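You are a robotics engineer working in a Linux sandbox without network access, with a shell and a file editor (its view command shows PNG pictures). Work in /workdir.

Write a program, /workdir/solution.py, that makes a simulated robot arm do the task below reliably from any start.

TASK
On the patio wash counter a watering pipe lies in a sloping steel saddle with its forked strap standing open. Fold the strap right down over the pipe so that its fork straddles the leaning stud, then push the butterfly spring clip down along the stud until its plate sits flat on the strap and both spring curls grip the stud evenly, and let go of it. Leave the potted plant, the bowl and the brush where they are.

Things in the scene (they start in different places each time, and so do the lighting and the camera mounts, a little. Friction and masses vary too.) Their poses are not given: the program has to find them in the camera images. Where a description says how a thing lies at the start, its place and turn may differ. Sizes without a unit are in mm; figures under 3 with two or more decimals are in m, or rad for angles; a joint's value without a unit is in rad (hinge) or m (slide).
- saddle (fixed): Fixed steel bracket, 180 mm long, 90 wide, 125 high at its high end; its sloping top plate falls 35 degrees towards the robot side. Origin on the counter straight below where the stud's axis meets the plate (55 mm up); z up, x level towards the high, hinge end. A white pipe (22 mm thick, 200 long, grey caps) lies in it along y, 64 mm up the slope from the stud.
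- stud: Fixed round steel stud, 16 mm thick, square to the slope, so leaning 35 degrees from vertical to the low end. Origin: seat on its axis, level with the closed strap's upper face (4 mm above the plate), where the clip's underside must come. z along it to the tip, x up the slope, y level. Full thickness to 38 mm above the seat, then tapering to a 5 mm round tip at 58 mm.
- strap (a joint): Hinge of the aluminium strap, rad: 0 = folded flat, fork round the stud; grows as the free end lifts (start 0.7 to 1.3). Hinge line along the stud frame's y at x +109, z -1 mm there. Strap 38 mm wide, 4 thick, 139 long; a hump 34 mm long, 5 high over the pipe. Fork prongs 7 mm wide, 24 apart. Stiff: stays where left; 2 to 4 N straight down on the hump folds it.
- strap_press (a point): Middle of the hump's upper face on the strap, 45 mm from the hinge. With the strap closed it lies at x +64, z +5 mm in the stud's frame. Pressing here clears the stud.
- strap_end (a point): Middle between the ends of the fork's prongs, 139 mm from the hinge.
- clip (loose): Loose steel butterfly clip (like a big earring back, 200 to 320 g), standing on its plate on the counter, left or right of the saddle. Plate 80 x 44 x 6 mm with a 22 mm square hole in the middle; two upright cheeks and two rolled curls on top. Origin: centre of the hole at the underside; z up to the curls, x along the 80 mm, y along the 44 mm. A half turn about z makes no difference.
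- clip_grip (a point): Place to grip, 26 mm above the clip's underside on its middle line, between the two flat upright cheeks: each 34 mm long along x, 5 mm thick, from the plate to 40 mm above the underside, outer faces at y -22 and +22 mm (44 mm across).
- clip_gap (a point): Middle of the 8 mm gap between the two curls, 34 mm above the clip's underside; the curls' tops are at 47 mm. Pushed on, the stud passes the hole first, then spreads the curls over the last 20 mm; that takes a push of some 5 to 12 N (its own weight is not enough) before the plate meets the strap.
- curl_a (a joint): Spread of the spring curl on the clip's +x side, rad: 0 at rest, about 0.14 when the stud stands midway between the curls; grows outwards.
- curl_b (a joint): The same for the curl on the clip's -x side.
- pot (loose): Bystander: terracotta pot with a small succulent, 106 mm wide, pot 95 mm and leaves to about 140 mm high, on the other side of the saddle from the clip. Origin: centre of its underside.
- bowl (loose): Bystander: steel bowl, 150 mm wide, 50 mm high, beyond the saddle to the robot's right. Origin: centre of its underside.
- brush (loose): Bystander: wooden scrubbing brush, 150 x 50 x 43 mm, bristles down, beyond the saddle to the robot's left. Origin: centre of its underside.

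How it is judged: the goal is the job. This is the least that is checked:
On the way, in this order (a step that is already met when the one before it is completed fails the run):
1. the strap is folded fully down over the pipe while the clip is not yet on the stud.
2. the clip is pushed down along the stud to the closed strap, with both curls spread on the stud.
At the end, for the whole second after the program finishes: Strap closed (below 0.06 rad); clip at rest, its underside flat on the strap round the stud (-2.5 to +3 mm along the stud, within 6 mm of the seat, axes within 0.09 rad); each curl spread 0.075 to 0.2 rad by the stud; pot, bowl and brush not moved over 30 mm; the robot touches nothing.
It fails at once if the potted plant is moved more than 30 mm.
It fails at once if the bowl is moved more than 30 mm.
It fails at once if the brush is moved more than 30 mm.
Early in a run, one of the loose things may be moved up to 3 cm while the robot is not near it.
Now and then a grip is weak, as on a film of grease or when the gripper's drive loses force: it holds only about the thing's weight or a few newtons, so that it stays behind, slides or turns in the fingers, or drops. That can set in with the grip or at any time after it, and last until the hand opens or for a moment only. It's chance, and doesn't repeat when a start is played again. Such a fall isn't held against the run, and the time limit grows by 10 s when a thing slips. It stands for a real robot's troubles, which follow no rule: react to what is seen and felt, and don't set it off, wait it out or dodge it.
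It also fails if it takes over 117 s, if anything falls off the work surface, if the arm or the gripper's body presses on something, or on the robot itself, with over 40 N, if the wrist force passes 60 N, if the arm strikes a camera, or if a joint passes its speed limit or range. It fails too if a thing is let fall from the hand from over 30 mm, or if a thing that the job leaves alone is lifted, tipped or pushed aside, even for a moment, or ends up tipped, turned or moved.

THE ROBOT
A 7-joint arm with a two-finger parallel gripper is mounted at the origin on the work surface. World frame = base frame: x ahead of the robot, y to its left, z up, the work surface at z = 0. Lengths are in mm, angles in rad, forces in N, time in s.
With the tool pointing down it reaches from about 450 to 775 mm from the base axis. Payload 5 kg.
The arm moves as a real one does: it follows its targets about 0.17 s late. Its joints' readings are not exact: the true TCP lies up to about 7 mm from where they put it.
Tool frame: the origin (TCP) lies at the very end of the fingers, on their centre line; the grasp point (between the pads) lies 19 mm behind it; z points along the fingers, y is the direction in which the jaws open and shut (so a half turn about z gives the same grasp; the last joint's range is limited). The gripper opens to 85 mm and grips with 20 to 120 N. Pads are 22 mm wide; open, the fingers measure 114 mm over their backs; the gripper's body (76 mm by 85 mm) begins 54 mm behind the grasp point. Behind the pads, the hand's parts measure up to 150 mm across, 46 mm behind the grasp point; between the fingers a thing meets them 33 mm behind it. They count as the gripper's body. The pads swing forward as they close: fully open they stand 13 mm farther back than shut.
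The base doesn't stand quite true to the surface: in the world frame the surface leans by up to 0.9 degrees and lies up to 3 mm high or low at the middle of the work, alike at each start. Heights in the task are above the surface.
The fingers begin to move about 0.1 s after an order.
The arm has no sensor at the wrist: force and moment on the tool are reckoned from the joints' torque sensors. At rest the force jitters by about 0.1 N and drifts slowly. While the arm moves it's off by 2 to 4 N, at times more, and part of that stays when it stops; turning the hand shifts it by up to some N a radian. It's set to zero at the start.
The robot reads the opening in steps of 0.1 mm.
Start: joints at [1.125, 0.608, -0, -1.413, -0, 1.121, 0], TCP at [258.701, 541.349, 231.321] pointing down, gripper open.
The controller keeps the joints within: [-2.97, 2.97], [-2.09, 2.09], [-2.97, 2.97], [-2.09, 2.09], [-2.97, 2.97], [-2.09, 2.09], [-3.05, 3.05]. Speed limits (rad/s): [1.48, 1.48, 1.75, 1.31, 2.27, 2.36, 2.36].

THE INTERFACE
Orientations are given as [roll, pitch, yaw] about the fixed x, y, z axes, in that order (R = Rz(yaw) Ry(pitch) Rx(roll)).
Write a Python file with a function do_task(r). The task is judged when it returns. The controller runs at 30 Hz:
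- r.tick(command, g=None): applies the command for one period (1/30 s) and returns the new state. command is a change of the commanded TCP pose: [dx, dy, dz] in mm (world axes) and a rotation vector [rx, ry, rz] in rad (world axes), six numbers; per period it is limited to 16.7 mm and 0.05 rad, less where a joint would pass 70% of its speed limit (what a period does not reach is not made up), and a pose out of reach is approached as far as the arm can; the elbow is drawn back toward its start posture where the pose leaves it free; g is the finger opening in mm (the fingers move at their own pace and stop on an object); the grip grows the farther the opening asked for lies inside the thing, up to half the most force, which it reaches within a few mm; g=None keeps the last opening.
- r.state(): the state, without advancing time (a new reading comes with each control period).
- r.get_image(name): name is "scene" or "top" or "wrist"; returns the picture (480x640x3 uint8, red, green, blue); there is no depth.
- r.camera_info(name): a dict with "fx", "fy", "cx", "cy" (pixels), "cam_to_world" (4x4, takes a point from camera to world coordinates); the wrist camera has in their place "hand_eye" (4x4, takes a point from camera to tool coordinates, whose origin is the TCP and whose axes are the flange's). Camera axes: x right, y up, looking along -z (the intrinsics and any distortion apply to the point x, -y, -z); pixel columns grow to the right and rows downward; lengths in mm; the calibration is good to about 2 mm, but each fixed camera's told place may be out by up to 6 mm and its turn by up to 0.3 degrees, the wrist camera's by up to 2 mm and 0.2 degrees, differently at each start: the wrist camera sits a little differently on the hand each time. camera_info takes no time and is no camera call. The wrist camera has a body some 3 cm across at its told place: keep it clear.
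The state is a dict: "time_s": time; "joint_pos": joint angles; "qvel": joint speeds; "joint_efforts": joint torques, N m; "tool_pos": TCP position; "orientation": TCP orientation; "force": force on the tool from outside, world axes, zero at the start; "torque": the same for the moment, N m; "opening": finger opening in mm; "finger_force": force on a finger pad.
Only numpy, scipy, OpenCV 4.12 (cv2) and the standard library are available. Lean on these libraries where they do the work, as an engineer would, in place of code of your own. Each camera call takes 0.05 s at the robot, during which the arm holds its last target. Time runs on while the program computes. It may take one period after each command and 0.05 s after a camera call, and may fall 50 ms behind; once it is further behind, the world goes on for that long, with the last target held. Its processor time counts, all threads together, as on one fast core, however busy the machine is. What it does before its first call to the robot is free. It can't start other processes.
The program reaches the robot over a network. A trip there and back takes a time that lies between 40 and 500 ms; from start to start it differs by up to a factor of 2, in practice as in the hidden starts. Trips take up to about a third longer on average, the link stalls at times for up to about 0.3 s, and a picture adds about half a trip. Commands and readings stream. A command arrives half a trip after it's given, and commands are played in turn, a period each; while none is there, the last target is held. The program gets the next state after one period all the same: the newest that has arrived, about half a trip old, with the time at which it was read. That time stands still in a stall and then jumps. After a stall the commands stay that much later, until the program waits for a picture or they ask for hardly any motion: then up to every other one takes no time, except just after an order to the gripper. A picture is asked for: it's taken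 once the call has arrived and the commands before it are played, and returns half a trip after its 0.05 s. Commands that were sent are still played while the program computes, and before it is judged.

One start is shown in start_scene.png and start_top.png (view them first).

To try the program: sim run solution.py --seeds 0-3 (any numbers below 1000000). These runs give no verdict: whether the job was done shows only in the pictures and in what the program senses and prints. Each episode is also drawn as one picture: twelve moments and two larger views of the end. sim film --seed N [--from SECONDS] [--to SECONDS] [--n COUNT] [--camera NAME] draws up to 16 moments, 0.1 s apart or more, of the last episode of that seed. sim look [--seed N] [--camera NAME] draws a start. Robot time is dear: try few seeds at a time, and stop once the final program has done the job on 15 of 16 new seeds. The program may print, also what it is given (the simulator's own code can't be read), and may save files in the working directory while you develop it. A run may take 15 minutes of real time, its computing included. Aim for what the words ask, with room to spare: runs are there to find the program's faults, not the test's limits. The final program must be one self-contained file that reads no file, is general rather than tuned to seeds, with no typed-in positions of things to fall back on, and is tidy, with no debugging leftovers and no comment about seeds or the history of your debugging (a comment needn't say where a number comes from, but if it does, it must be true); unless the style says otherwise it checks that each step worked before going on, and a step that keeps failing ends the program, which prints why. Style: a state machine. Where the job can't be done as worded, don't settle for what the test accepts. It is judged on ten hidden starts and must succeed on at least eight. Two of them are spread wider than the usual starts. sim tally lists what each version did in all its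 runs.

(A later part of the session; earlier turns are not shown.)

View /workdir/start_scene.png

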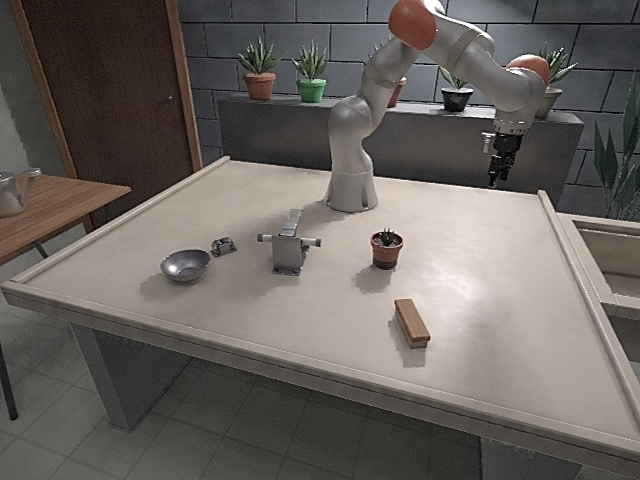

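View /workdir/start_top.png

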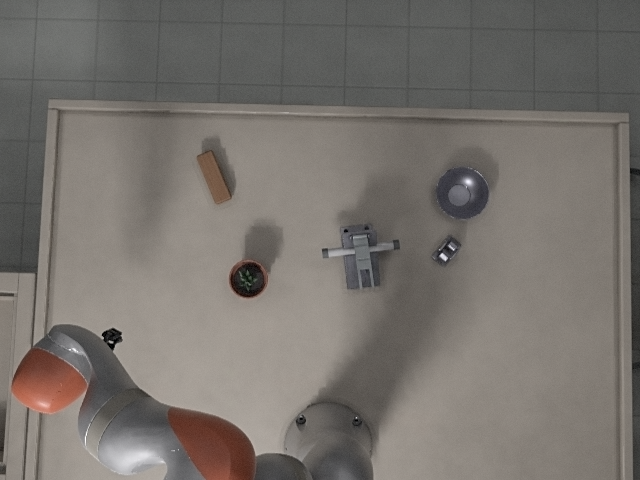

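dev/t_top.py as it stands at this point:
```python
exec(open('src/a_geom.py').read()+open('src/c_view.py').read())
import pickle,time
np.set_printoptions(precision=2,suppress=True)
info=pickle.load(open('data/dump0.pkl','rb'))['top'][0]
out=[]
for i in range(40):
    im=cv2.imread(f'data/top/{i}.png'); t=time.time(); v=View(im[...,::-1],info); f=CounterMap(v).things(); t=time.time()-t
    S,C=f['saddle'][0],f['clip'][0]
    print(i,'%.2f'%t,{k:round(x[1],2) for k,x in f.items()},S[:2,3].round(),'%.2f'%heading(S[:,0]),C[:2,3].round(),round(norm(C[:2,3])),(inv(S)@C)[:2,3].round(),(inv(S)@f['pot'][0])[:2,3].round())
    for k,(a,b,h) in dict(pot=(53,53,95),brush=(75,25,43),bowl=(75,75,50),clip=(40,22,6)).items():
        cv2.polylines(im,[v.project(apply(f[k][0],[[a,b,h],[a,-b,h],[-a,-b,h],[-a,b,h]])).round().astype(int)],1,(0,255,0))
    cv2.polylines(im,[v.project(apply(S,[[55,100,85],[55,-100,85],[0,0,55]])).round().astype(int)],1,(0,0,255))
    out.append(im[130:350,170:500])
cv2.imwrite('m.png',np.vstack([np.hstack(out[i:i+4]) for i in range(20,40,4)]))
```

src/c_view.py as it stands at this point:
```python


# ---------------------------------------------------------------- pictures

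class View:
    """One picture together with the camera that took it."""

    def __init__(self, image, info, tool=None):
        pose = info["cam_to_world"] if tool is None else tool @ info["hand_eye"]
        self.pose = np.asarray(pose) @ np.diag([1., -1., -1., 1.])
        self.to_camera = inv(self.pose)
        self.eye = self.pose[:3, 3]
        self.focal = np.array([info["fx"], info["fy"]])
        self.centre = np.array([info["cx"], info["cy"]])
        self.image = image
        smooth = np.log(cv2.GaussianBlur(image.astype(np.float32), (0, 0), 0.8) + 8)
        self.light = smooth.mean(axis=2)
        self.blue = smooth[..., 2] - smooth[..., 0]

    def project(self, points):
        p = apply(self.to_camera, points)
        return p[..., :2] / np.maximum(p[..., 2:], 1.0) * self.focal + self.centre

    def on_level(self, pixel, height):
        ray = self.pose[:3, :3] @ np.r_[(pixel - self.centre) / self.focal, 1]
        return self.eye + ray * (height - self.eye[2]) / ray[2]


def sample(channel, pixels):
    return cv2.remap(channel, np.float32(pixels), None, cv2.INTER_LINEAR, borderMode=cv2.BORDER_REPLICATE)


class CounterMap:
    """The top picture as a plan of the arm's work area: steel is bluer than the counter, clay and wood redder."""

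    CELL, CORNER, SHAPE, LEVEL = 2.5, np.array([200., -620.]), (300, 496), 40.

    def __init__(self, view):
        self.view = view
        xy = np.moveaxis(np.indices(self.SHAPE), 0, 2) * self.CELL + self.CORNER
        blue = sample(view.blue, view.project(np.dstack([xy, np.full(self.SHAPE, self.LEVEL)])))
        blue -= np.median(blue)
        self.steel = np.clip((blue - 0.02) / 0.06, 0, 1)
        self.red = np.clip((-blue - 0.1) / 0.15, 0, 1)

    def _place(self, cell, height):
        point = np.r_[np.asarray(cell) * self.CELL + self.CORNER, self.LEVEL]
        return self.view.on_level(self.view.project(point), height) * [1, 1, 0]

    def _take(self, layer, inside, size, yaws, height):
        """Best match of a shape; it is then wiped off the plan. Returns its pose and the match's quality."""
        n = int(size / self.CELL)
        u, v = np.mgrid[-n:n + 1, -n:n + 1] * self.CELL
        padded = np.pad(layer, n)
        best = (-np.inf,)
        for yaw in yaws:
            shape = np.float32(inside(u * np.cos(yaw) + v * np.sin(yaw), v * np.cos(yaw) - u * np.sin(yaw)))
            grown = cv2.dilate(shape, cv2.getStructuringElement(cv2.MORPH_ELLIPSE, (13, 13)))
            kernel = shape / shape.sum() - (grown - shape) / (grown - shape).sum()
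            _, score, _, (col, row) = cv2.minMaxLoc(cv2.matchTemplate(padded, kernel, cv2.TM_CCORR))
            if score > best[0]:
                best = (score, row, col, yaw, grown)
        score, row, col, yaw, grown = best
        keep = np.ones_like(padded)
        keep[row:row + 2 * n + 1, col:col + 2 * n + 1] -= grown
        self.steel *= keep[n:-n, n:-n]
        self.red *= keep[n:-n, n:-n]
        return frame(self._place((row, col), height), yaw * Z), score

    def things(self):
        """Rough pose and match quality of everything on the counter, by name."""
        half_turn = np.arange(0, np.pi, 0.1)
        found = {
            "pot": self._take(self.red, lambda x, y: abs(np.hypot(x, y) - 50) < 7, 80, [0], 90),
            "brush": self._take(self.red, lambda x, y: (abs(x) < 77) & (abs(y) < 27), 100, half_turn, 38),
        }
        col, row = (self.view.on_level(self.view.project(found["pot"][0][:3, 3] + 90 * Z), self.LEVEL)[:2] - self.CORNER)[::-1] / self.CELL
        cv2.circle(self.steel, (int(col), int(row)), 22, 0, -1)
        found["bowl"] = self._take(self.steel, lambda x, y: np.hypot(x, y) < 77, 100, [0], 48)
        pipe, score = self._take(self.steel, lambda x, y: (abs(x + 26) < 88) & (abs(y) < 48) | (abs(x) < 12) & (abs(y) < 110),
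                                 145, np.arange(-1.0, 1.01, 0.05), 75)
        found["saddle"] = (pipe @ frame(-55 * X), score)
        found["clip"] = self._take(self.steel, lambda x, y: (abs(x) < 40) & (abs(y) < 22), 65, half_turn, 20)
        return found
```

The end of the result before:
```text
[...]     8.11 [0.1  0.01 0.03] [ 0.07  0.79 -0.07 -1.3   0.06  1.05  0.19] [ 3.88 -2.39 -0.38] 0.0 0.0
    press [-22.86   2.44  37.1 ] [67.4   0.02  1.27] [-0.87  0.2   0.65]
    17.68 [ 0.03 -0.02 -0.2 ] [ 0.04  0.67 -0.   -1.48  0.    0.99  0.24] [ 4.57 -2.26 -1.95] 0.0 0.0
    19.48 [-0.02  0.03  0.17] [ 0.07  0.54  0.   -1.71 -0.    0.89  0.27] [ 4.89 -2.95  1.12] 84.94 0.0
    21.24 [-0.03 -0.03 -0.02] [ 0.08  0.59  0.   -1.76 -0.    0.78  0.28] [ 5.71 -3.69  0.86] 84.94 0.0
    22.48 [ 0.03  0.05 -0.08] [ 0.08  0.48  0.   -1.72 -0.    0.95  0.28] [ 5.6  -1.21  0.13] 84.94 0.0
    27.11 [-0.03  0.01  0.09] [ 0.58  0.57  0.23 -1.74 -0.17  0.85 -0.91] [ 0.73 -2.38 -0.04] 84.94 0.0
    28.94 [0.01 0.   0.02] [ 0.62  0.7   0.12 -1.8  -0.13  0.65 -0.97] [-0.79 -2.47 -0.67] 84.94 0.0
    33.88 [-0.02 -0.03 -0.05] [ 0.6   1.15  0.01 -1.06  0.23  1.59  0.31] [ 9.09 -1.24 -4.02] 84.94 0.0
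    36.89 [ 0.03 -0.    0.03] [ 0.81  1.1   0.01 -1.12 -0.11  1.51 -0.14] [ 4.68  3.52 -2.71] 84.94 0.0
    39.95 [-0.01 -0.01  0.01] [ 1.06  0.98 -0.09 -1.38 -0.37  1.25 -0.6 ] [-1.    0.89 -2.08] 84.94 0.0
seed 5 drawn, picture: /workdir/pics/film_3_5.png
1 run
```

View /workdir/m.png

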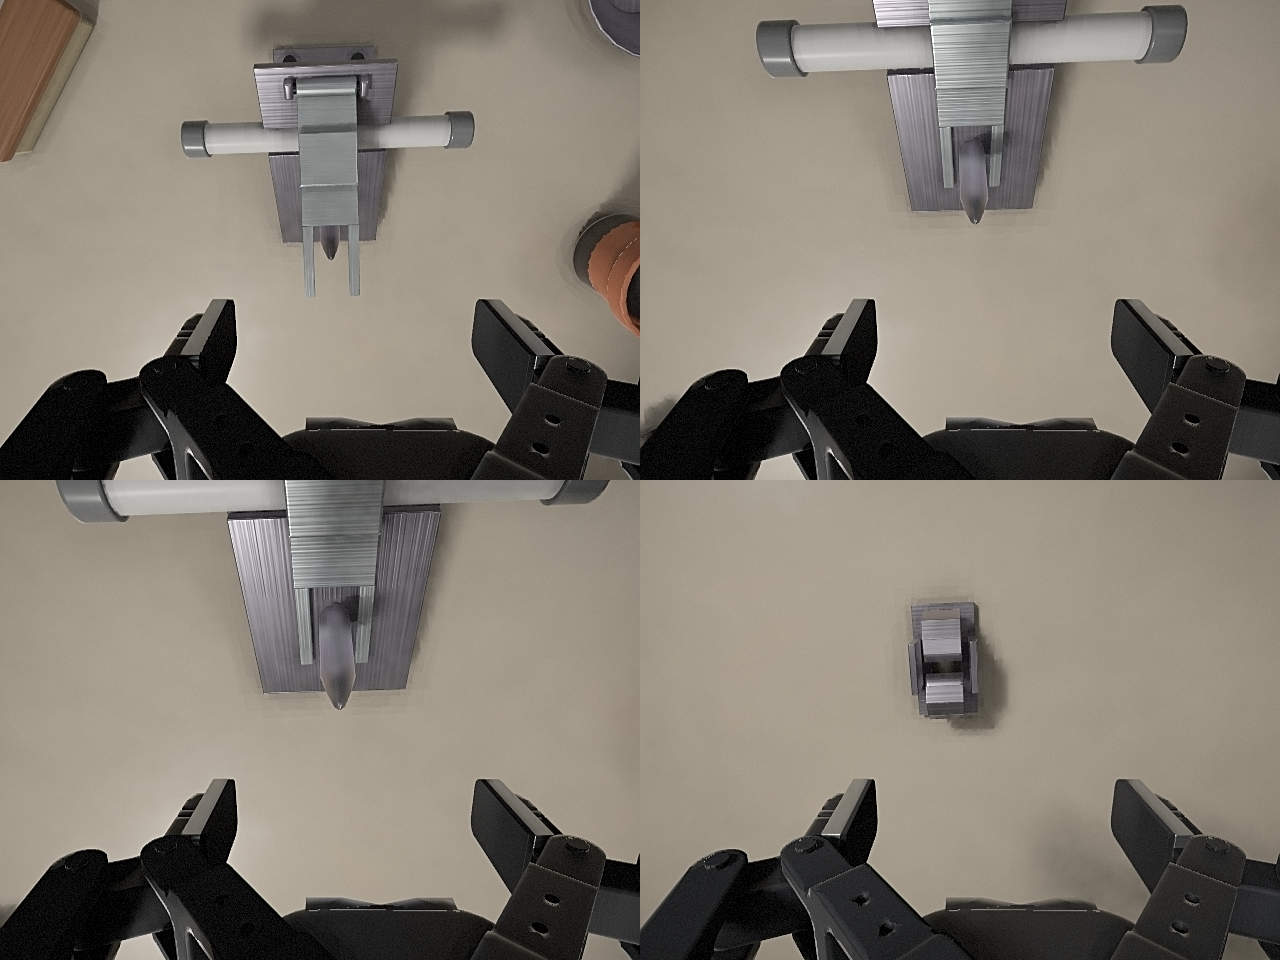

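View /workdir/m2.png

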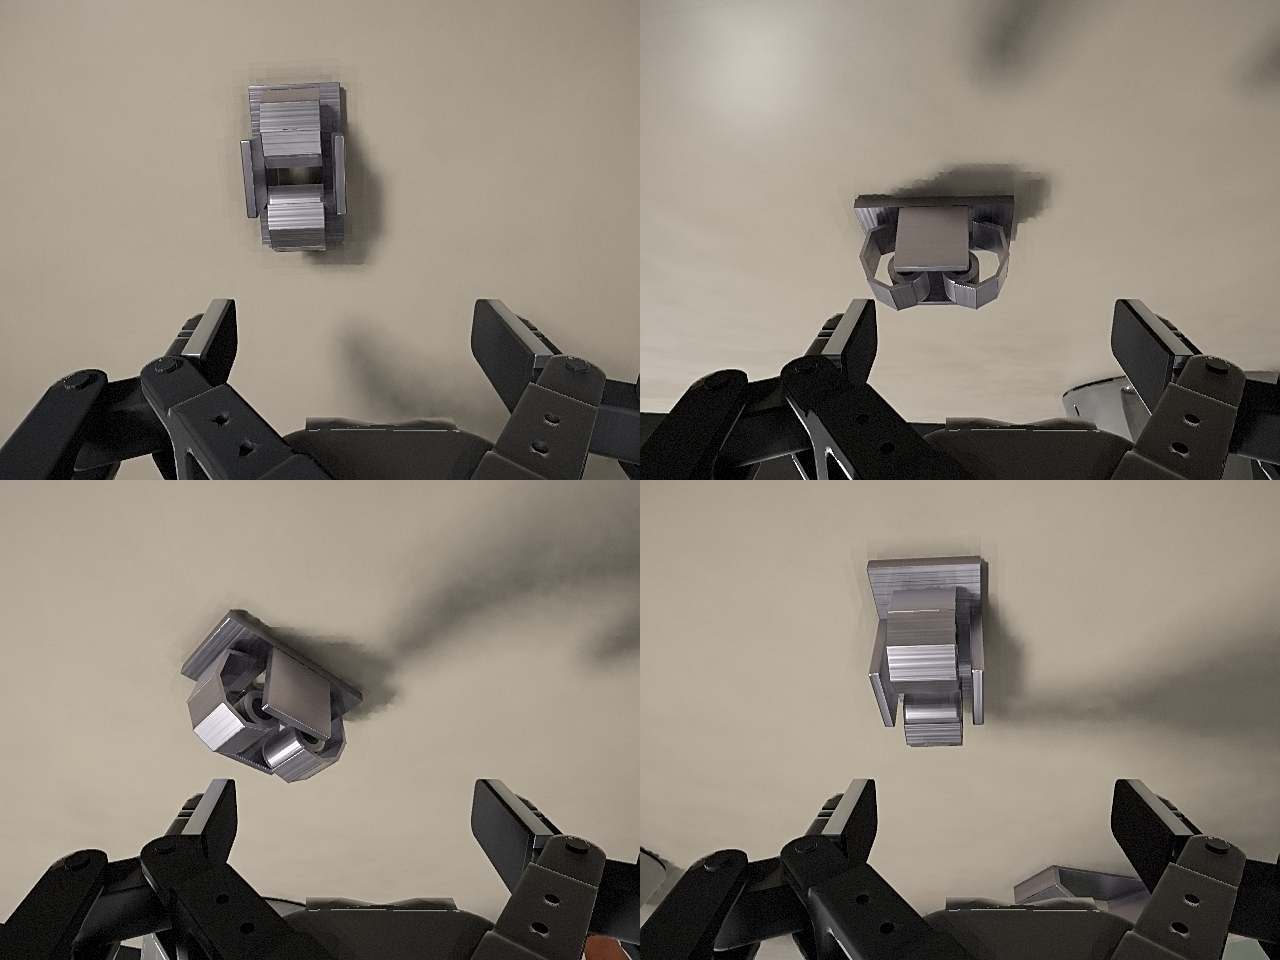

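```bash
cd /workdir; python3 -c "
import cv2,numpy as np,pickle
np.set_printoptions(precision=2,suppress=True,linewidth=200)
d=pickle.load(open('data/ex5.pkl','rb'))
print(d['wrist'])
for i,(c,s) in enumerate(d['log']):
    t=s['time_s']
    if (8<t<14.3 and i%5==0) or (14.3<=t<16.9 and i%2==0): print(i,'%.2f'%t,c[:3,3],s['tool_pos'],s['force'],s['torque'],s['opening'],round(s['finger_force'],1))
a=[s[0][...,::-1] for s in d['shots']]
z=lambda x:cv2.resize(x,None,fx=4,fy=4,interpolation=cv2.INTER_CUBIC)
cv2.imwrite('m2.png',np.vstack([np.hstack([z(a[4][70:270,200:400]),z(a[5][150:350,200:400])]),np.hstack([z(a[6][110:310,170:370]),z(a[7][70:270,200:400])])]))
"
```

View /workdir/m2.png

```text
{'fx': 403.47507529213203, 'fy': 403.47507529213203, 'cx': 319.497089039484, 'cy': 235.62637215342326, 'hand_eye': array([[  -0.  ,    0.96,    0.29,   72.75],
       [   1.  ,    0.  ,    0.  ,  -13.24],
       [   0.  ,    0.29,   -0.96, -142.42],
       [   0.  ,    0.  ,    0.  ,    1.  ]])}
210 8.11 [646.27  14.72 157.47] [646.37  14.73 157.49] [ 3.88 -2.39 -0.38] [-0.8  -1.2  -0.52] 0.0 0.0
215 8.28 [643.78  15.23 155.6 ] [646.37  14.72 157.42] [ 3.73 -2.38 -0.32] [-0.8  -1.2  -0.49] 0.0 0.0
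220 8.44 [640.85  15.82 153.02] [646.36  14.75 157.45] [ 3.85 -2.41 -0.33] [-0.8  -1.21 -0.5 ] 0.0 0.0
225 8.61 [638.15  16.37 150.19] [645.71  14.83 157.  ] [ 4.34 -2.69  0.12] [-0.82 -1.29 -0.54] 0.0 0.0
230 8.78 [635.71  16.86 147.13] [643.12  15.36 154.96] [ 3.91 -2.52  0.61] [-0.66 -1.14 -0.51] 0.0 0.0
235 8.94 [633.53  17.3  143.87] [640.38  15.93 152.45] [ 4.32 -3.34  0.29] [-0.98 -1.34 -0.53] 0.0 0.0
240 9.11 [629.88  18.04 140.43] [637.77  16.41 149.61] [ 5.63 -1.51  0.8 ] [-0.35 -1.68 -0.91] 0.0 0.0
245 9.27 [625.94  18.84 136.83] [635.47  16.95 146.69] [ 6.23 -1.55  2.77] [ 0.01 -1.7  -1.03] 0.0 0.0
250 9.43 [622.32  19.58 133.11] [632.98  17.38 143.37] [ 5.38 -2.61  1.91] [-0.46 -1.46 -0.76] 0.0 0.0
255 9.61 [619.02  20.24 129.28] [629.15  18.22 139.77] [ 5.39 -2.61  2.39] [-0.38 -1.48 -0.78] 0.0 0.0
260 9.78 [616.05  20.85 125.39] [625.36  18.98 136.13] [ 6.19 -1.93  1.39] [-0.35 -1.83 -1.  ] 0.0 0.0
265 9.94 [613.41  21.38 121.46] [621.77  19.75 132.36] [ 6.27 -2.51  0.19] [-0.75 -1.93 -0.95] 0.0 0.0
270 10.11 [611.11  21.85 117.51] [618.68  20.36 128.65] [ 8.43 -2.63  0.3 ] [-1.   -2.55 -1.12] 0.0 0.7
275 10.28 [609.15  22.25 113.58] [615.83  20.94 124.77] [ 8.25 -2.87  1.26] [-0.98 -2.47 -1.02] 0.0 0.9
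280 10.44 [607.51  22.58 109.7 ] [613.3   21.43 120.88] [ 6.98 -1.63  2.06] [-0.48 -2.03 -0.91] 0.0 0.9
285 10.61 [607.79  22.52 109.29] [610.98  21.89 116.88] [ 6.61 -2.01  1.48] [-0.67 -1.99 -0.88] 0.0 0.8
290 10.77 [608.07  22.46 108.88] [609.16  22.31 113.18] [ 6.16 -3.11  3.61] [-0.65 -1.7  -0.72] 0.0 0.8
295 10.94 [608.36  22.41 108.47] [607.95  22.54 110.2 ] [ 5.9  -2.63  3.79] [-0.36 -1.6  -0.78] 0.0 0.7
300 11.09 [608.64  22.35 108.06] [607.99  22.5  109.39] [ 6.16 -2.45  3.21] [-0.45 -1.74 -0.85] 0.0 0.7
305 11.26 [608.92  22.29 107.65] [608.16  22.48 108.88] [ 5.68 -2.65  2.69] [-0.6  -1.67 -0.87] 0.0 0.7
310 11.43 [609.2   22.24 107.24] [608.35  22.45 108.43] [ 4.91 -1.86  1.92] [-0.46 -1.59 -0.96] 0.0 0.8
315 11.61 [609.48  22.18 106.84] [608.53  22.38 107.93] [ 4.14 -1.16  1.75] [-0.27 -1.39 -0.99] 0.0 0.9
320 11.75 [609.76  22.12 106.43] [608.79  22.32 107.58] [ 3.04 -1.57  1.87] [-0.36 -1.09 -0.78] 0.0 0.9
325 11.94 [610.04  22.06 106.02] [609.07  22.25 107.08] [ 2.8  -1.4   1.26] [-0.43 -1.04 -0.74] 0.0 0.9
330 12.09 [610.32  22.01 105.61] [609.34  22.24 106.73] [ 2.97 -1.41  1.4 ] [-0.39 -1.07 -0.78] 0.0 0.9
335 12.28 [610.6   21.95 105.2 ] [609.66  22.17 106.28] [ 2.96 -1.87  1.15] [-0.59 -1.09 -0.74] 0.0 0.9
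340 12.44 [610.89  21.89 104.79] [609.91  22.11 105.84] [ 2.9  -1.87  0.81] [-0.67 -1.1  -0.72] 0.0 0.9
345 12.61 [611.17  21.84 104.38] [610.19  22.06 105.44] [ 2.16 -1.99  1.47] [-0.56 -0.82 -0.58] 0.0 0.9
350 12.78 [611.45  21.78 103.97] [610.48  22.   105.06] [ 1.74 -1.94  1.76] [-0.48 -0.67 -0.52] 0.0 0.9
355 12.94 [611.73  21.72 103.56] [610.76  21.93 104.63] [ 2.11 -1.88  1.8 ] [-0.44 -0.78 -0.6 ] 0.0 0.9
360 13.11 [612.01  21.67 103.15] [611.05  21.91 104.24] [ 1.76 -2.1   1.14] [-0.64 -0.75 -0.53] 0.0 0.9
365 13.28 [612.29  21.61 102.74] [611.31  21.84 103.81] [ 2.27 -2.85  0.97] [-0.9  -0.88 -0.56] 0.0 0.9
370 13.44 [612.57  21.55 102.33] [611.57  21.79 103.38] [ 2.12 -3.09  0.52] [-1.07 -0.9  -0.52] 0.0 0.9
375 13.60 [612.85  21.49 101.92] [611.82  21.71 102.99] [ 2.32 -2.48  0.15] [-0.96 -0.99 -0.6 ] 0.0 0.9
380 13.77 [613.13  21.44 101.51] [612.09  21.63 102.57] [ 2.51 -2.87 -0.09] [-1.13 -1.08 -0.62] 0.0 0.9
385 13.93 [613.41  21.38 101.1 ] [612.4   21.6  102.17] [ 2.9  -2.81  0.43] [-0.99 -1.13 -0.68] 0.0 0.9
390 14.11 [613.7   21.32 100.69] [612.7   21.52 101.77] [ 2.53 -2.89  0.85] [-0.94 -1.   -0.62] 0.0 0.9
395 14.28 [613.98  21.27 100.28] [612.99  21.45 101.35] [ 2.93 -2.55  0.56] [-0.84 -1.13 -0.73] 0.0 1.0
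396 14.31 [614.03  21.26 100.2 ] [613.04  21.5  101.25] [ 3.04 -2.47  0.23] [-0.9  -1.19 -0.75] 0.0 1.0
398 14.38 [614.15  21.23 100.04] [613.14  21.46 101.1 ] [ 2.62 -2.33  0.23] [-0.87 -1.09 -0.69] 0.0 1.0
400 14.44 [614.26  21.21  99.87] [613.24  21.43 100.89] [ 2.35 -2.54 -0.04] [-0.96 -1.01 -0.63] 0.0 1.0
402 14.51 [614.37  21.19  99.71] [613.39  21.42 100.79] [ 2.43 -2.53  0.16] [-0.92 -1.02 -0.64] 0.0 1.0
404 14.57 [614.48  21.16  99.54] [613.46  21.33 100.58] [ 2.03 -2.3   0.05] [-0.89 -0.9  -0.59] 0.0 1.0
406 14.64 [614.6   21.14  99.38] [613.61  21.36 100.46] [ 2.15 -2.14 -0.02] [-0.83 -0.93 -0.64] 0.0 1.0
408 14.70 [614.71  21.12  99.22] [613.71  21.27 100.33] [ 1.98 -2.68 -0.02] [-0.97 -0.89 -0.56] 0.0 1.0
410 14.78 [614.82  21.1   99.05] [613.83  21.31 100.1 ] [ 1.57 -2.93  0.62] [-0.94 -0.74 -0.48] -0.0 1.0
412 14.83 [614.93  21.07  98.89] [613.87  21.26  99.96] [ 1.49 -2.7   1.02] [-0.8  -0.67 -0.5 ] -0.0 1.0
414 14.90 [615.05  21.05  98.73] [613.97  21.19  99.75] [ 1.54 -2.54  1.26] [-0.68 -0.64 -0.5 ] -0.0 1.0
416 14.96 [615.16  21.03  98.56] [614.16  21.17  99.68] [ 1.07 -2.58  1.62] [-0.67 -0.48 -0.41] -0.0 1.0
418 15.04 [615.27  21.    98.4 ] [614.22  21.18  99.43] [ 0.91 -2.61  1.84] [-0.62 -0.42 -0.38] -0.0 1.0
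420 15.11 [615.38  20.98  98.23] [614.35  21.18  99.26] [ 0.64 -2.55  1.34] [-0.69 -0.38 -0.35] -0.0 1.0
422 15.18 [615.49  20.96  98.07] [614.49  21.18  99.12] [ 0.7  -2.33  1.4 ] [-0.6  -0.38 -0.37] -0.0 1.0
424 15.24 [615.61  20.94  97.91] [614.58  21.16  98.94] [ 0.04 -2.23  1.57] [-0.56 -0.19 -0.25] -0.0 1.0
426 15.26 [615.72  20.91  97.74] [614.62  21.13  98.89] [ 0.24 -1.95  1.48] [-0.49 -0.25 -0.33] -0.0 1.0
428 15.26 [615.83  20.89  97.58] [614.62  21.13  98.89] [ 0.24 -1.95  1.48] [-0.49 -0.25 -0.33] -0.0 1.0
430 15.43 [615.94  20.87  97.41] [614.76  21.07  98.6 ] [-4.03 -1.43  9.75] [-0.49  0.55 -0.41] -0.0 6.0
432 15.50 [616.    20.86  97.33] [614.83  21.12  98.53] [-6.14 -1.4  13.23] [-0.48  1.01 -0.35] -0.0 7.9
434 15.57 [616.    20.86  97.33] [614.87  21.1   98.44] [-7.38 -1.14 15.85] [-0.48  1.23 -0.4 ] -0.0 9.5
436 15.64 [616.    20.86  97.33] [614.87  21.12  98.39] [-8.64 -1.05 18.06] [-0.43  1.5  -0.39] -0.0 10.7
438 15.71 [616.    20.86  97.33] [614.96  21.1   98.33] [-10.3   -1.12  20.94] [-0.46  1.86 -0.35] -0.0 12.3
440 15.77 [616.    20.86  97.33] [615.    21.09  98.28] [-11.74  -0.88  24.01] [-0.38  2.15 -0.37] 0.0 13.9
442 15.84 [616.    20.86  97.33] [615.06  21.09  98.19] [-13.81  -0.15  27.88] [-0.23  2.58 -0.42] 0.0 16.2
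444 15.90 [616.    20.86  97.33] [615.09  21.1   98.13] [-15.84  -0.03  31.09] [-0.18  3.04 -0.37] 0.0 18.0
446 15.97 [616.    20.86  97.33] [615.11  21.11  98.05] [-17.31  -0.03  34.2 ] [-0.17  3.35 -0.37] 0.0 19.7
448 16.03 [616.    20.86  97.33] [615.13  21.04  98.  ] [-18.22   0.17  35.56] [-0.17  3.54 -0.36] 0.0 20.5
450 16.11 [616.    20.86  97.33] [615.16  21.09  98.02] [-18.76   0.2   36.24] [-0.16  3.65 -0.34] 0.0 20.9
452 16.18 [616.    20.86  97.33] [615.13  21.11  97.96] [-18.92   0.    36.49] [-0.24  3.68 -0.35] 0.0 21.1
454 16.24 [616.    20.86  97.33] [615.16  21.06  98.  ] [-18.87   0.02  36.55] [-0.22  3.66 -0.37] 0.0 21.1
456 16.31 [616.    20.86  97.33] [615.15  21.07  97.98] [-18.94   0.03  36.69] [-0.22  3.68 -0.36] 0.0 21.2
458 16.38 [616.    20.86  97.33] [615.17  21.07  98.  ] [-19.02   0.06  36.67] [-0.22  3.68 -0.36] 0.0 21.2
460 16.44 [616.    20.86  97.33] [615.12  21.06  98.01] [-19.02   0.03  36.72] [-0.22  3.67 -0.39] 0.0 21.2
462 16.51 [615.69  20.92  98.39] [615.16  21.09  98.01] [-18.92   0.04  36.77] [-0.23  3.66 -0.38] 0.0 21.2
464 16.57 [613.28  21.41 106.47] [615.18  21.06  98.02] [-18.94   0.08  36.72] [-0.22  3.66 -0.37] 0.0 21.2
466 16.64 [609.02  22.27 120.78] [615.14  21.08  98.  ] [-18.95   0.09  36.86] [-0.2   3.66 -0.38] 0.0 21.2
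468 16.71 [603.88  23.31 138.05] [615.13  21.07  97.99] [-18.97   0.09  36.85] [-0.21  3.67 -0.38] 0.0 21.3
470 16.77 [599.03  24.3  154.31] [615.15  21.07  98.  ] [-19.03  -0.06  36.9 ] [-0.22  3.69 -0.37] 0.0 21.3
472 16.82 [595.6   24.99 165.84] [615.17  21.11  98.05] [-19.06   0.01  36.84] [-0.22  3.72 -0.36] 0.0 21.3
474 16.89 [594.36  25.24 170.  ] [615.01  21.1   98.34] [-13.24  -0.47  22.49] [-0.25  2.56 -0.4 ] 0.0 14.1
```

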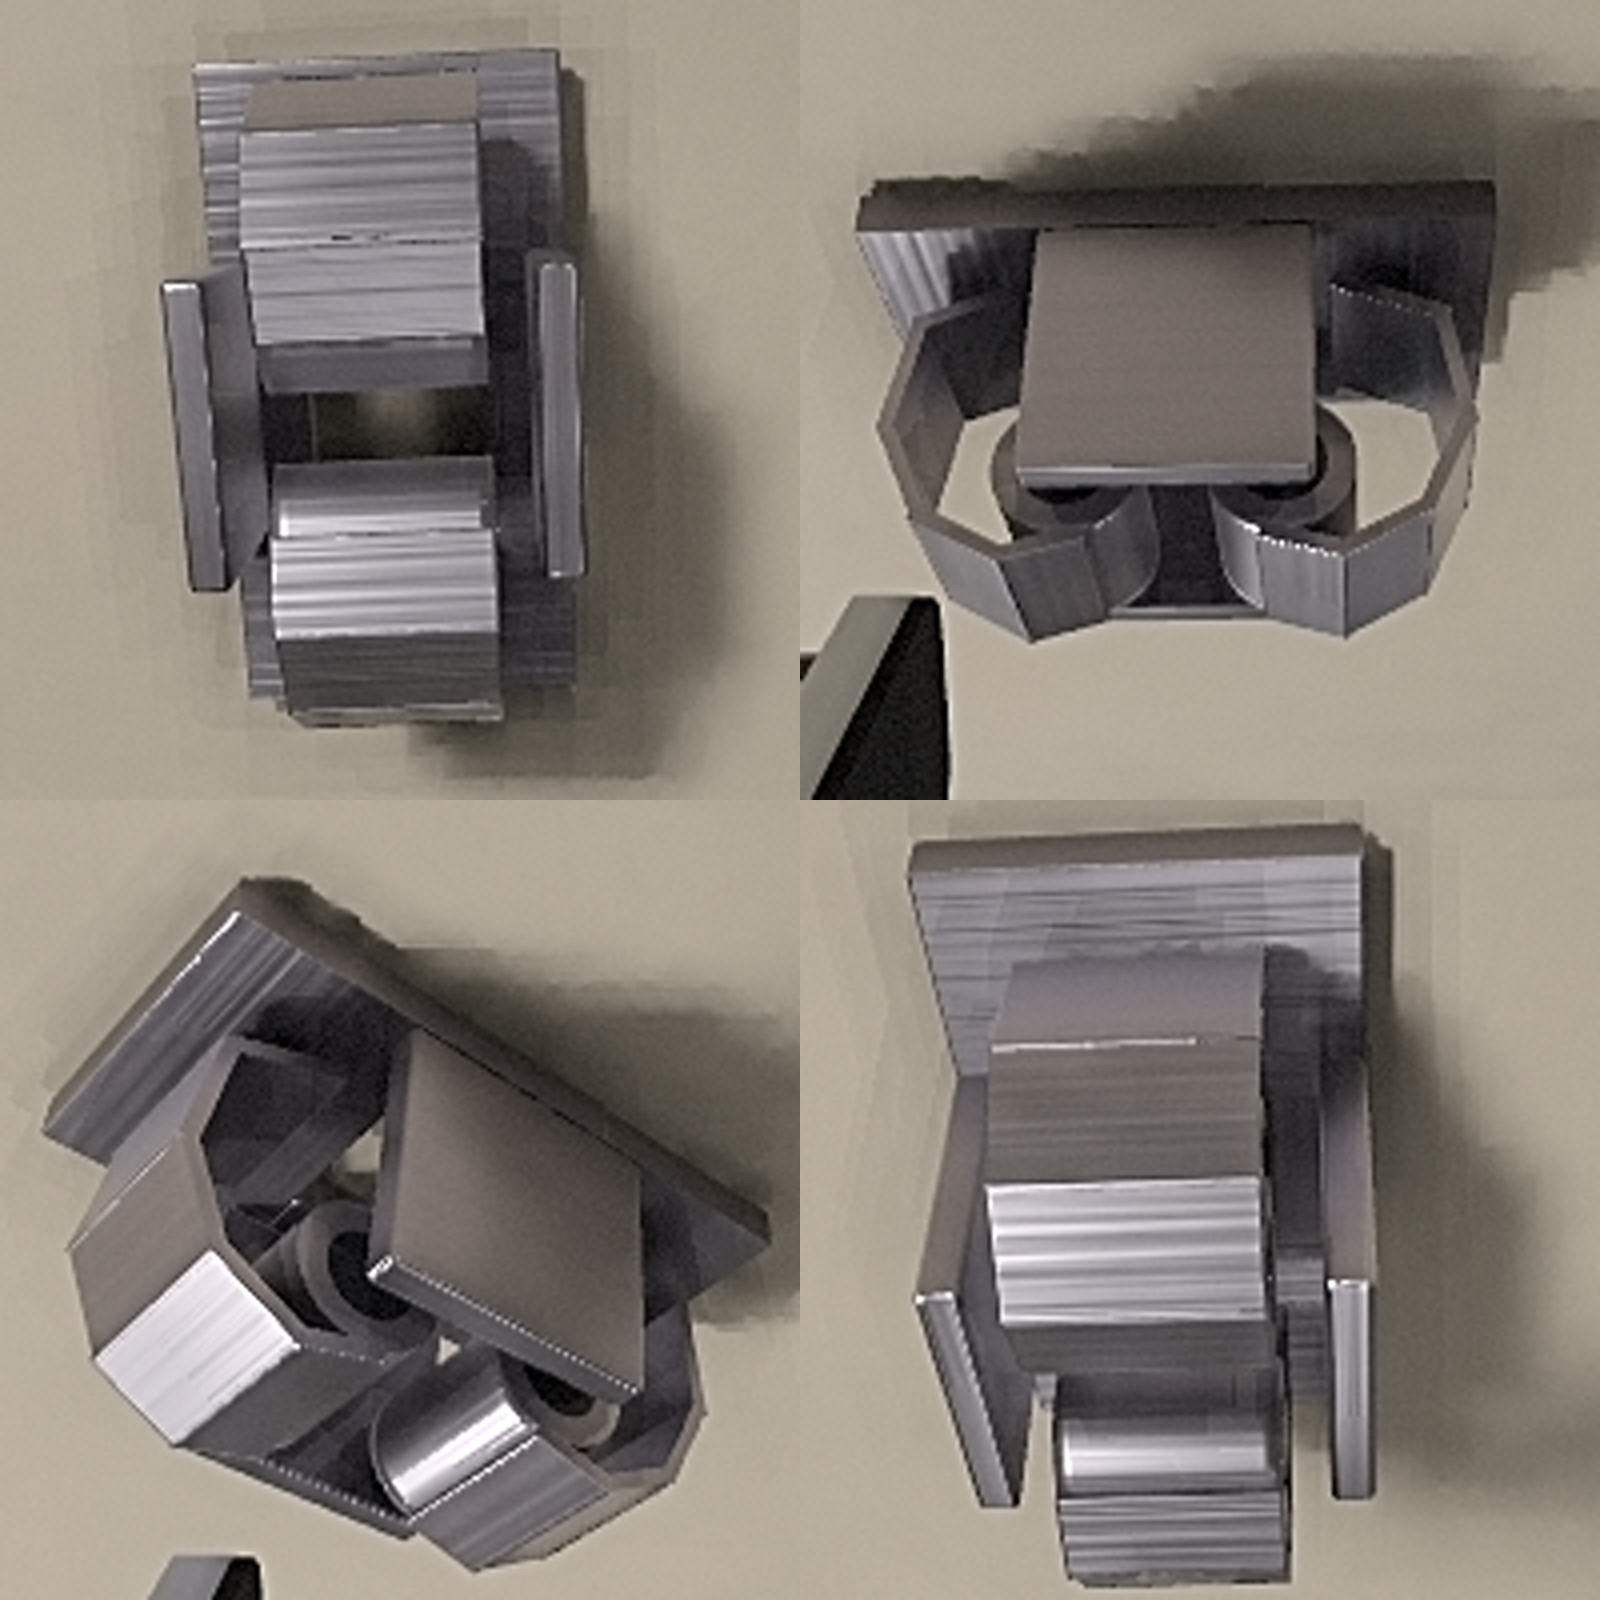

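```bash
cd /workdir; cat > src/b_shape.py <<'E'


# ---------------------------------------------------------------- solid models

def box(x, y, z):
    return np.array([(a, b, c) for a in x for b in y for c in z], float)


def extruded(outline, y):
    """An outline in the x-z plane, drawn out along y."""
    return np.array([(a, b, c) for a, c in outline for b in y], float)


def circle(radius, centre=(0, 0)):
    angles = np.arange(24) * np.pi / 12
    return np.c_[np.cos(angles), np.sin(angles)] * radius + centre


def turned(*profile):
    """A body of revolution about z, from (radius, height) pairs."""
    return np.array([(a, b, height) for radius, height in profile for a, b in circle(radius)])


class Shape:
    """A union of convex parts, with points sampled along their edges."""

    def __init__(self, parts, spacing):
        self.parts = parts
        planes, samples = [], []
        for part in parts:
            hull = ConvexHull(part)
            planes.append(np.unique(hull.equations.round(6), axis=0))
            for i, neighbours in enumerate(hull.neighbors):
                for k, j in enumerate(neighbours):
                    first, second = hull.equations[[i, j], :3]
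                    if i < j and first @ second < 0.9999:
                        a, b = part[np.delete(hull.simplices[i], k)]
                        length = norm(b - a)
                        count = max(1, round(length / spacing))
                        samples += [(a + (b - a) * (n + 0.5) / count, (b - a) / length, first, second)
                                    for n in range(count)]
        self.planes = np.vstack(planes)
        self.starts = np.cumsum([0] + [len(p) for p in planes[:-1]])
        samples = np.array(samples)
        points, _, first, second = samples.transpose(1, 0, 2)
        seam = np.zeros(len(points), bool)
        for outward, inward in ((first, second), (second, first)):
            seam |= self.distance(points + 0.4 * outward - 0.1 * inward) < 0
        self.points, self.tangents, self.first, self.second = samples[~seam].transpose(1, 0, 2)
        self.sharp = (self.first * self.second).sum(axis=1) < 0.88

    def distance(self, points):
        """Lower bound of each point's distance from the shape; negative inside."""
        heights = points @ self.planes[:, :3].T + self.planes[:, 3]
        return np.maximum.reduceat(heights, self.starts, axis=1).min(axis=1)

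    def hides(self, points, eye):
        """Which points have the shape between them and the eye."""
        near = np.float32(points @ self.planes[:, :3].T + (self.planes[:, 3] + 0.1))
        rate = np.float32(self.planes[:, :3] @ eye + self.planes[:, 3] + 0.1) - near
        crossing = -near / np.where(rate == 0, np.float32(1e-9), rate)
        enters = np.maximum.reduceat(np.where(rate < 0, crossing, 0), self.starts, axis=1)
        leaves = np.minimum.reduceat(np.where(rate >= 0, crossing, 1), self.starts, axis=1)
        return (np.maximum(enters, 0) < np.minimum(leaves, 1)).any(axis=1)

    def edges_seen(self, pose, view, screens=()):
        """Points and tangents, in the shape's frame, of the edges in sight. Screens are (shape, pose) pairs."""
        eye = apply(inv(pose), view.eye)
        first, second = (((eye - self.points) * normals).sum(axis=1) > 0 for normals in (self.first, self.second))
        index = np.flatnonzero((first ^ second) | (first & second & self.sharp))
        index = index[view.shows(apply(pose, self.points[index]))]
        for shape, where in ((self, pose), *screens):
            local = inv(where)
            index = index[~shape.hides(apply(local @ pose, self.points[index]), apply(local, view.eye))]
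        return self.points[index], self.tangents[index]
E
cat > src/d_fit.py <<'E'


# ---------------------------------------------------------------- fitting models to pictures

def edge_pixels(view, pose, points, tangents):
    """Where the edge points fall in the picture, and the edges' unit normals there."""
    pixels = view.project(apply(pose, points))
    along = view.project(apply(pose, points + 0.5 * tangents)) - pixels
    return pixels, along[:, ::-1] * [-1, 1] / (norm(along, axis=1, keepdims=True) + 1e-9)


def nearest_edges(view, pixels, normals, reach):
    """Offset along each normal to the likeliest edge of the picture, and that edge's strength (0 to 1)."""
    offsets = np.arange(-reach, reach + 0.01, 0.25)
    slopes = sample(view.slopes, pixels[:, None] + offsets[:, None] * normals[:, None])
    across = np.einsum("nkcd,nd->nkc", slopes.reshape(*slopes.shape[:2], 2, 2), normals)
    contrast = ndimage.gaussian_filter1d(norm(across, axis=2), 1.5, axis=1)
    strength = contrast / (contrast + EDGE_CONTRAST)
    peak = np.zeros(contrast.shape, bool)
    peak[:, 1:-1] = (contrast[:, 1:-1] >= contrast[:, :-2]) & (contrast[:, 1:-1] > contrast[:, 2:])
    best = np.argmax(peak * strength * np.exp(-0.5 * (offsets / reach) ** 2), axis=1)
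    rows = np.arange(len(best))
    return offsets[best], (strength * peak)[rows, best]


def refine(shape, pose, view, spread, screens=()):
    """Fit a pose to the picture's edges. Spread is the prior's width along and about the shape's own axes.

    Returns the pose and the share of the model's edges that the picture confirms.
    """
    change = np.zeros(6)

    def posed(c):
        return pose @ frame(*np.split(c * spread, 2))

    for reach in (5, 4, 3, 2, 2):
        if reach in (5, 3):
            points, tangents = shape.edges_seen(posed(change), view, screens)
            if len(points) < MIN_EDGE_POINTS:
                return pose, 0.0
        pixels, normals = edge_pixels(view, posed(change), points, tangents)
        offsets, strength = nearest_edges(view, pixels, normals, reach)

        def misfit(c):
            return ((view.project(apply(posed(c), points)) - pixels) * normals).sum(axis=1) - offsets

        def residuals(c):
            scale = 0.25 * reach
            error = misfit(c) / scale
            return np.r_[strength * np.sign(error) * np.sqrt(np.log1p(error ** 2)), c]

        change = optimize.least_squares(residuals, change, max_nfev=8, ftol=1e-3).x
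    return posed(change), np.mean((abs(misfit(change)) < 1) & (strength > 0.3))


def slide(shape, pose, view, radius, screens=()):
    """Shift a pose across the line of sight, by up to radius mm, to where the edges agree best."""
    points, tangents = shape.edges_seen(pose, view, screens)
    if len(points) < MIN_EDGE_POINTS:
        return pose, 0.0
    pixels, normals = edge_pixels(view, pose, points, tangents)
    cell = 2 * apply(view.to_camera @ pose, points)[:, 2].mean() / view.focal[0]
    n = int(radius / cell) + 1
    cols, rows = np.int32(np.round(pixels / 2)).T
    template = np.zeros((np.ptp(rows) + 1, np.ptp(cols) + 1, 2), np.float32)
    np.add.at(template, (rows - rows.min(), cols - cols.min()), doubled(normals) / len(points))
    field = np.pad(view.grain, ((n, n), (n, n), (0, 0)))
    window = field[rows.min():rows.max() + 2 * n + 1, cols.min():cols.max() + 2 * n + 1]
    _, score, _, (col, row) = cv2.minMaxLoc(cv2.matchTemplate(window, template, cv2.TM_CCORR))
    return shifted(pose, view.pose[:3, :2] @ [col - n, row - n] * cell), score


def locate(shape, guesses, view, radius, spread, normal, screens=(), keep=4):
    """Best fit from several guesses, each free to shift in the plane with the given normal."""
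    starts = []
    for guess in guesses:
        pose, score = slide(shape, guess, view, radius, screens)
        ray = apply(pose, shape.points.mean(axis=0)) - view.eye
        starts.append((shifted(pose, ray * ((guess - pose)[:3, 3] @ normal) / (ray @ normal)), score))
    starts.sort(key=lambda start: -start[1])
    return max((refine(shape, pose, view, np.array(spread), screens) for pose, _ in starts[:keep]),
               key=lambda fit: fit[1])
E
python3 - <<'E'
s=open('src/c_view.py').read()
s=s.replace('''class View:''','''EDGE_CONTRAST = 6.0     # grey levels per pixel at which an edge counts half
MIN_EDGE_POINTS = 40


def doubled(vectors):
    """2-D vectors with their angles doubled, so that opposite directions count alike."""
    u, v = vectors[..., 0], vectors[..., 1]
    return np.stack([u * u - v * v, 2 * u * v], axis=-1)


class View:''')
s=s.replace('''        self.light = smooth.mean(axis=2)
''','')
s=s.replace('''smooth[..., 0]

''','''smooth[..., 0]
        grey = cv2.GaussianBlur(cv2.cvtColor(image, cv2.COLOR_RGB2GRAY).astype(np.float32), (0, 0), 0.6)
        self.slopes = np.dstack([cv2.Sobel(channel, -1, dx, 1 - dx) / 8
                                 for channel in (grey, 150 * self.blue) for dx in (1, 0)])
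        grain = doubled(self.slopes[..., :2]) + doubled(self.slopes[..., 2:])
        self.grain = cv2.pyrDown(grain / ((self.slopes ** 2).sum(axis=2, keepdims=True) + EDGE_CONTRAST ** 2))

''')
s=s.replace('''    def on_level''','''    def shows(self, points):
        pixels = self.project(points)
        return ((pixels > 4) & (pixels < np.array(self.blue.shape[::-1]) - 5)).all(axis=-1)

    def on_level''')
open('src/c_view.py','w').write(s)
E
cat > dev/lib.py <<'E'
import pickle,time,glob,os
for f in ['a_geom','b_shape','b_things','c_view','d_fit']:
    if os.path.exists(f'/workdir/src/{f}.py'): exec(open(f'/workdir/src/{f}.py').read())
np.set_printoptions(precision=2,suppress=True,linewidth=200)
def draw(view,items,k=3,size=None):
    im=cv2.resize(view.image[...,::-1],None,fx=k,fy=k,interpolation=cv2.INTER_CUBIC); allp=[]
    for sh,pose,scr in items:
        p,t=sh.edges_seen(pose,view,scr)
        px=(view.project(apply(pose,p))+.5)*k-.5; allp.append(px)
        for q in px: cv2.circle(im,tuple(np.int32(q*16)),20,(0,255,0) if len(allp)==1 else (0,0,255),-1,cv2.LINE_AA,4)
    if size:
        a=allp[0]; c=(a.min(0)+a.max(0))/2 if len(a) else (320*k,240*k)
        im=cv2.getRectSubPix(im,size,(float(int(c[0])),float(int(c[1]))))
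    return im
def show(T): return np.r_[T[:3,3],np.degrees(Rotation.from_matrix(T[:3,:3]).as_euler('xyz'))]
def onplane(view,pose,px,axis,val):
    e=apply(inv(pose),view.eye); d=pose[:3,:3].T@view.pose[:3,:3]@np.r_[(np.array(px)-view.centre)/view.focal,1]
    return e+d*(val-e[axis])/d[axis]
E
cat > dev/m1.py <<'E'
exec(open('dev/lib.py').read())
d=pickle.load(open('data/ex5.pkl','rb'))
V=[View(s[0],d['wrist'],s[1]) for s in d['shots']]
sh=Shape([box((-40,40),(-22,22),(0,6)),box((-17,17),(17,22),(6,40)),box((-17,17),(-22,-17),(6,40))],2)
blk=Shape([box((-35,35),(-13,13),(12,45))],50)
C=d['f']['clip'][0]
if C[:3,0]@C[:3,3]<0:C=C@frame(rotvec=np.pi*Z)
print(show(C));P={};o=[]
for i in range(3,8):
    t=time.time();T,q=locate(sh,[C@frame(rotvec=a*Z) for a in (-.1,-.05,0,.05,.1)],V[i],15,[5,5,4,.02,.02,.1],Z,[(blk,C)]);C=T;P[i]=T
    print(show(T),q,time.time()-t);o.append(draw(V[i],[(sh,T,[(blk,T)])],4,(760,760)))
cv2.imwrite('m.png',np.vstack([np.hstack(o[1:3]),np.hstack(o[3:5])]))
def px(x,y,x0,y0): return ((x%800+.5)/4-.5+x0,(y%800+.5)/4-.5+y0)
for p in [(243,248),(482,236),(273,638),(498,630)]: print('top',onplane(V[4],P[4],px(*p,200,70),2,47))
for w in (-12,-13):
  for p in [(985,298),(915,320),(877,428),(908,516),(1000,560),(1085,535),(1143,488),(990,465),(1335,285),(1445,305),(1478,418),(1437,510),(1345,555),(1260,535),(1212,488),(1355,460)]: print('side',onplane(V[5],P[5],px(*p,200,150),1,w))
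E
python3 dev/m1.py
```

View /workdir/m.png

```text
[379.23 355.98   0.     0.     0.   103.13]
[388.03 374.08  -1.79  -0.44  -0.38  95.08] 0.2073170731707317 0.06748461723327637
[391.85 396.6   -2.26  -3.35  -0.46 102.77] 0.3048327137546468 0.08509969711303711
[366.25 381.09  -1.13  -3.61  -0.59 106.54] 0.49 0.06558704376220703
[354.51 378.68  -0.13  -3.47  -1.38 103.83] 0.6071428571428571 0.07836627960205078
[348.38 375.47  -6.41  -1.27   0.99 106.14] 0.75 0.07825732231140137
top [ 9.92 55.99 47.  ]
top [11.27 32.14 47.  ]
top [-30.49  54.27  47.  ]
top [-29.06  30.19  47.  ]
side [ 20.02 -12.    14.26]
side [ 28.03 -12.    16.86]
side [ 30.95 -12.    30.76]
side [ 26.32 -12.    41.64]
side [ 15.84 -12.    47.14]
side [  6.84 -12.    44.61]
side [  0.75 -12.    39.35]
side [ 17.78 -12.    35.88]
side [-20.83 -12.    14.53]
side [-33.29 -12.    17.84]
side [-35.96 -12.    32.43]
side [-30.82 -12.    43.19]
side [-20.87 -12.    47.95]
side [-11.93 -12.    45.34]
side [ -6.76 -12.    39.65]
side [-22.32 -12.    36.95]
side [ 19.75 -13.    14.88]
side [ 27.71 -13.    17.46]
side [ 30.61 -13.    31.28]
side [ 26.01 -13.    42.09]
side [ 15.6  -13.    47.55]
side [  6.66 -13.    45.04]
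side [  0.6  -13.    39.81]
side [ 17.52 -13.    36.37]
side [-20.84 -13.    15.15]
side [-33.22 -13.    18.44]
side [-35.88 -13.    32.94]
side [-30.77 -13.    43.63]
side [-20.88 -13.    48.36]
side [-11.99 -13.    45.76]
side [ -6.86 -13.    40.11]
side [-22.33 -13.    37.43]
```

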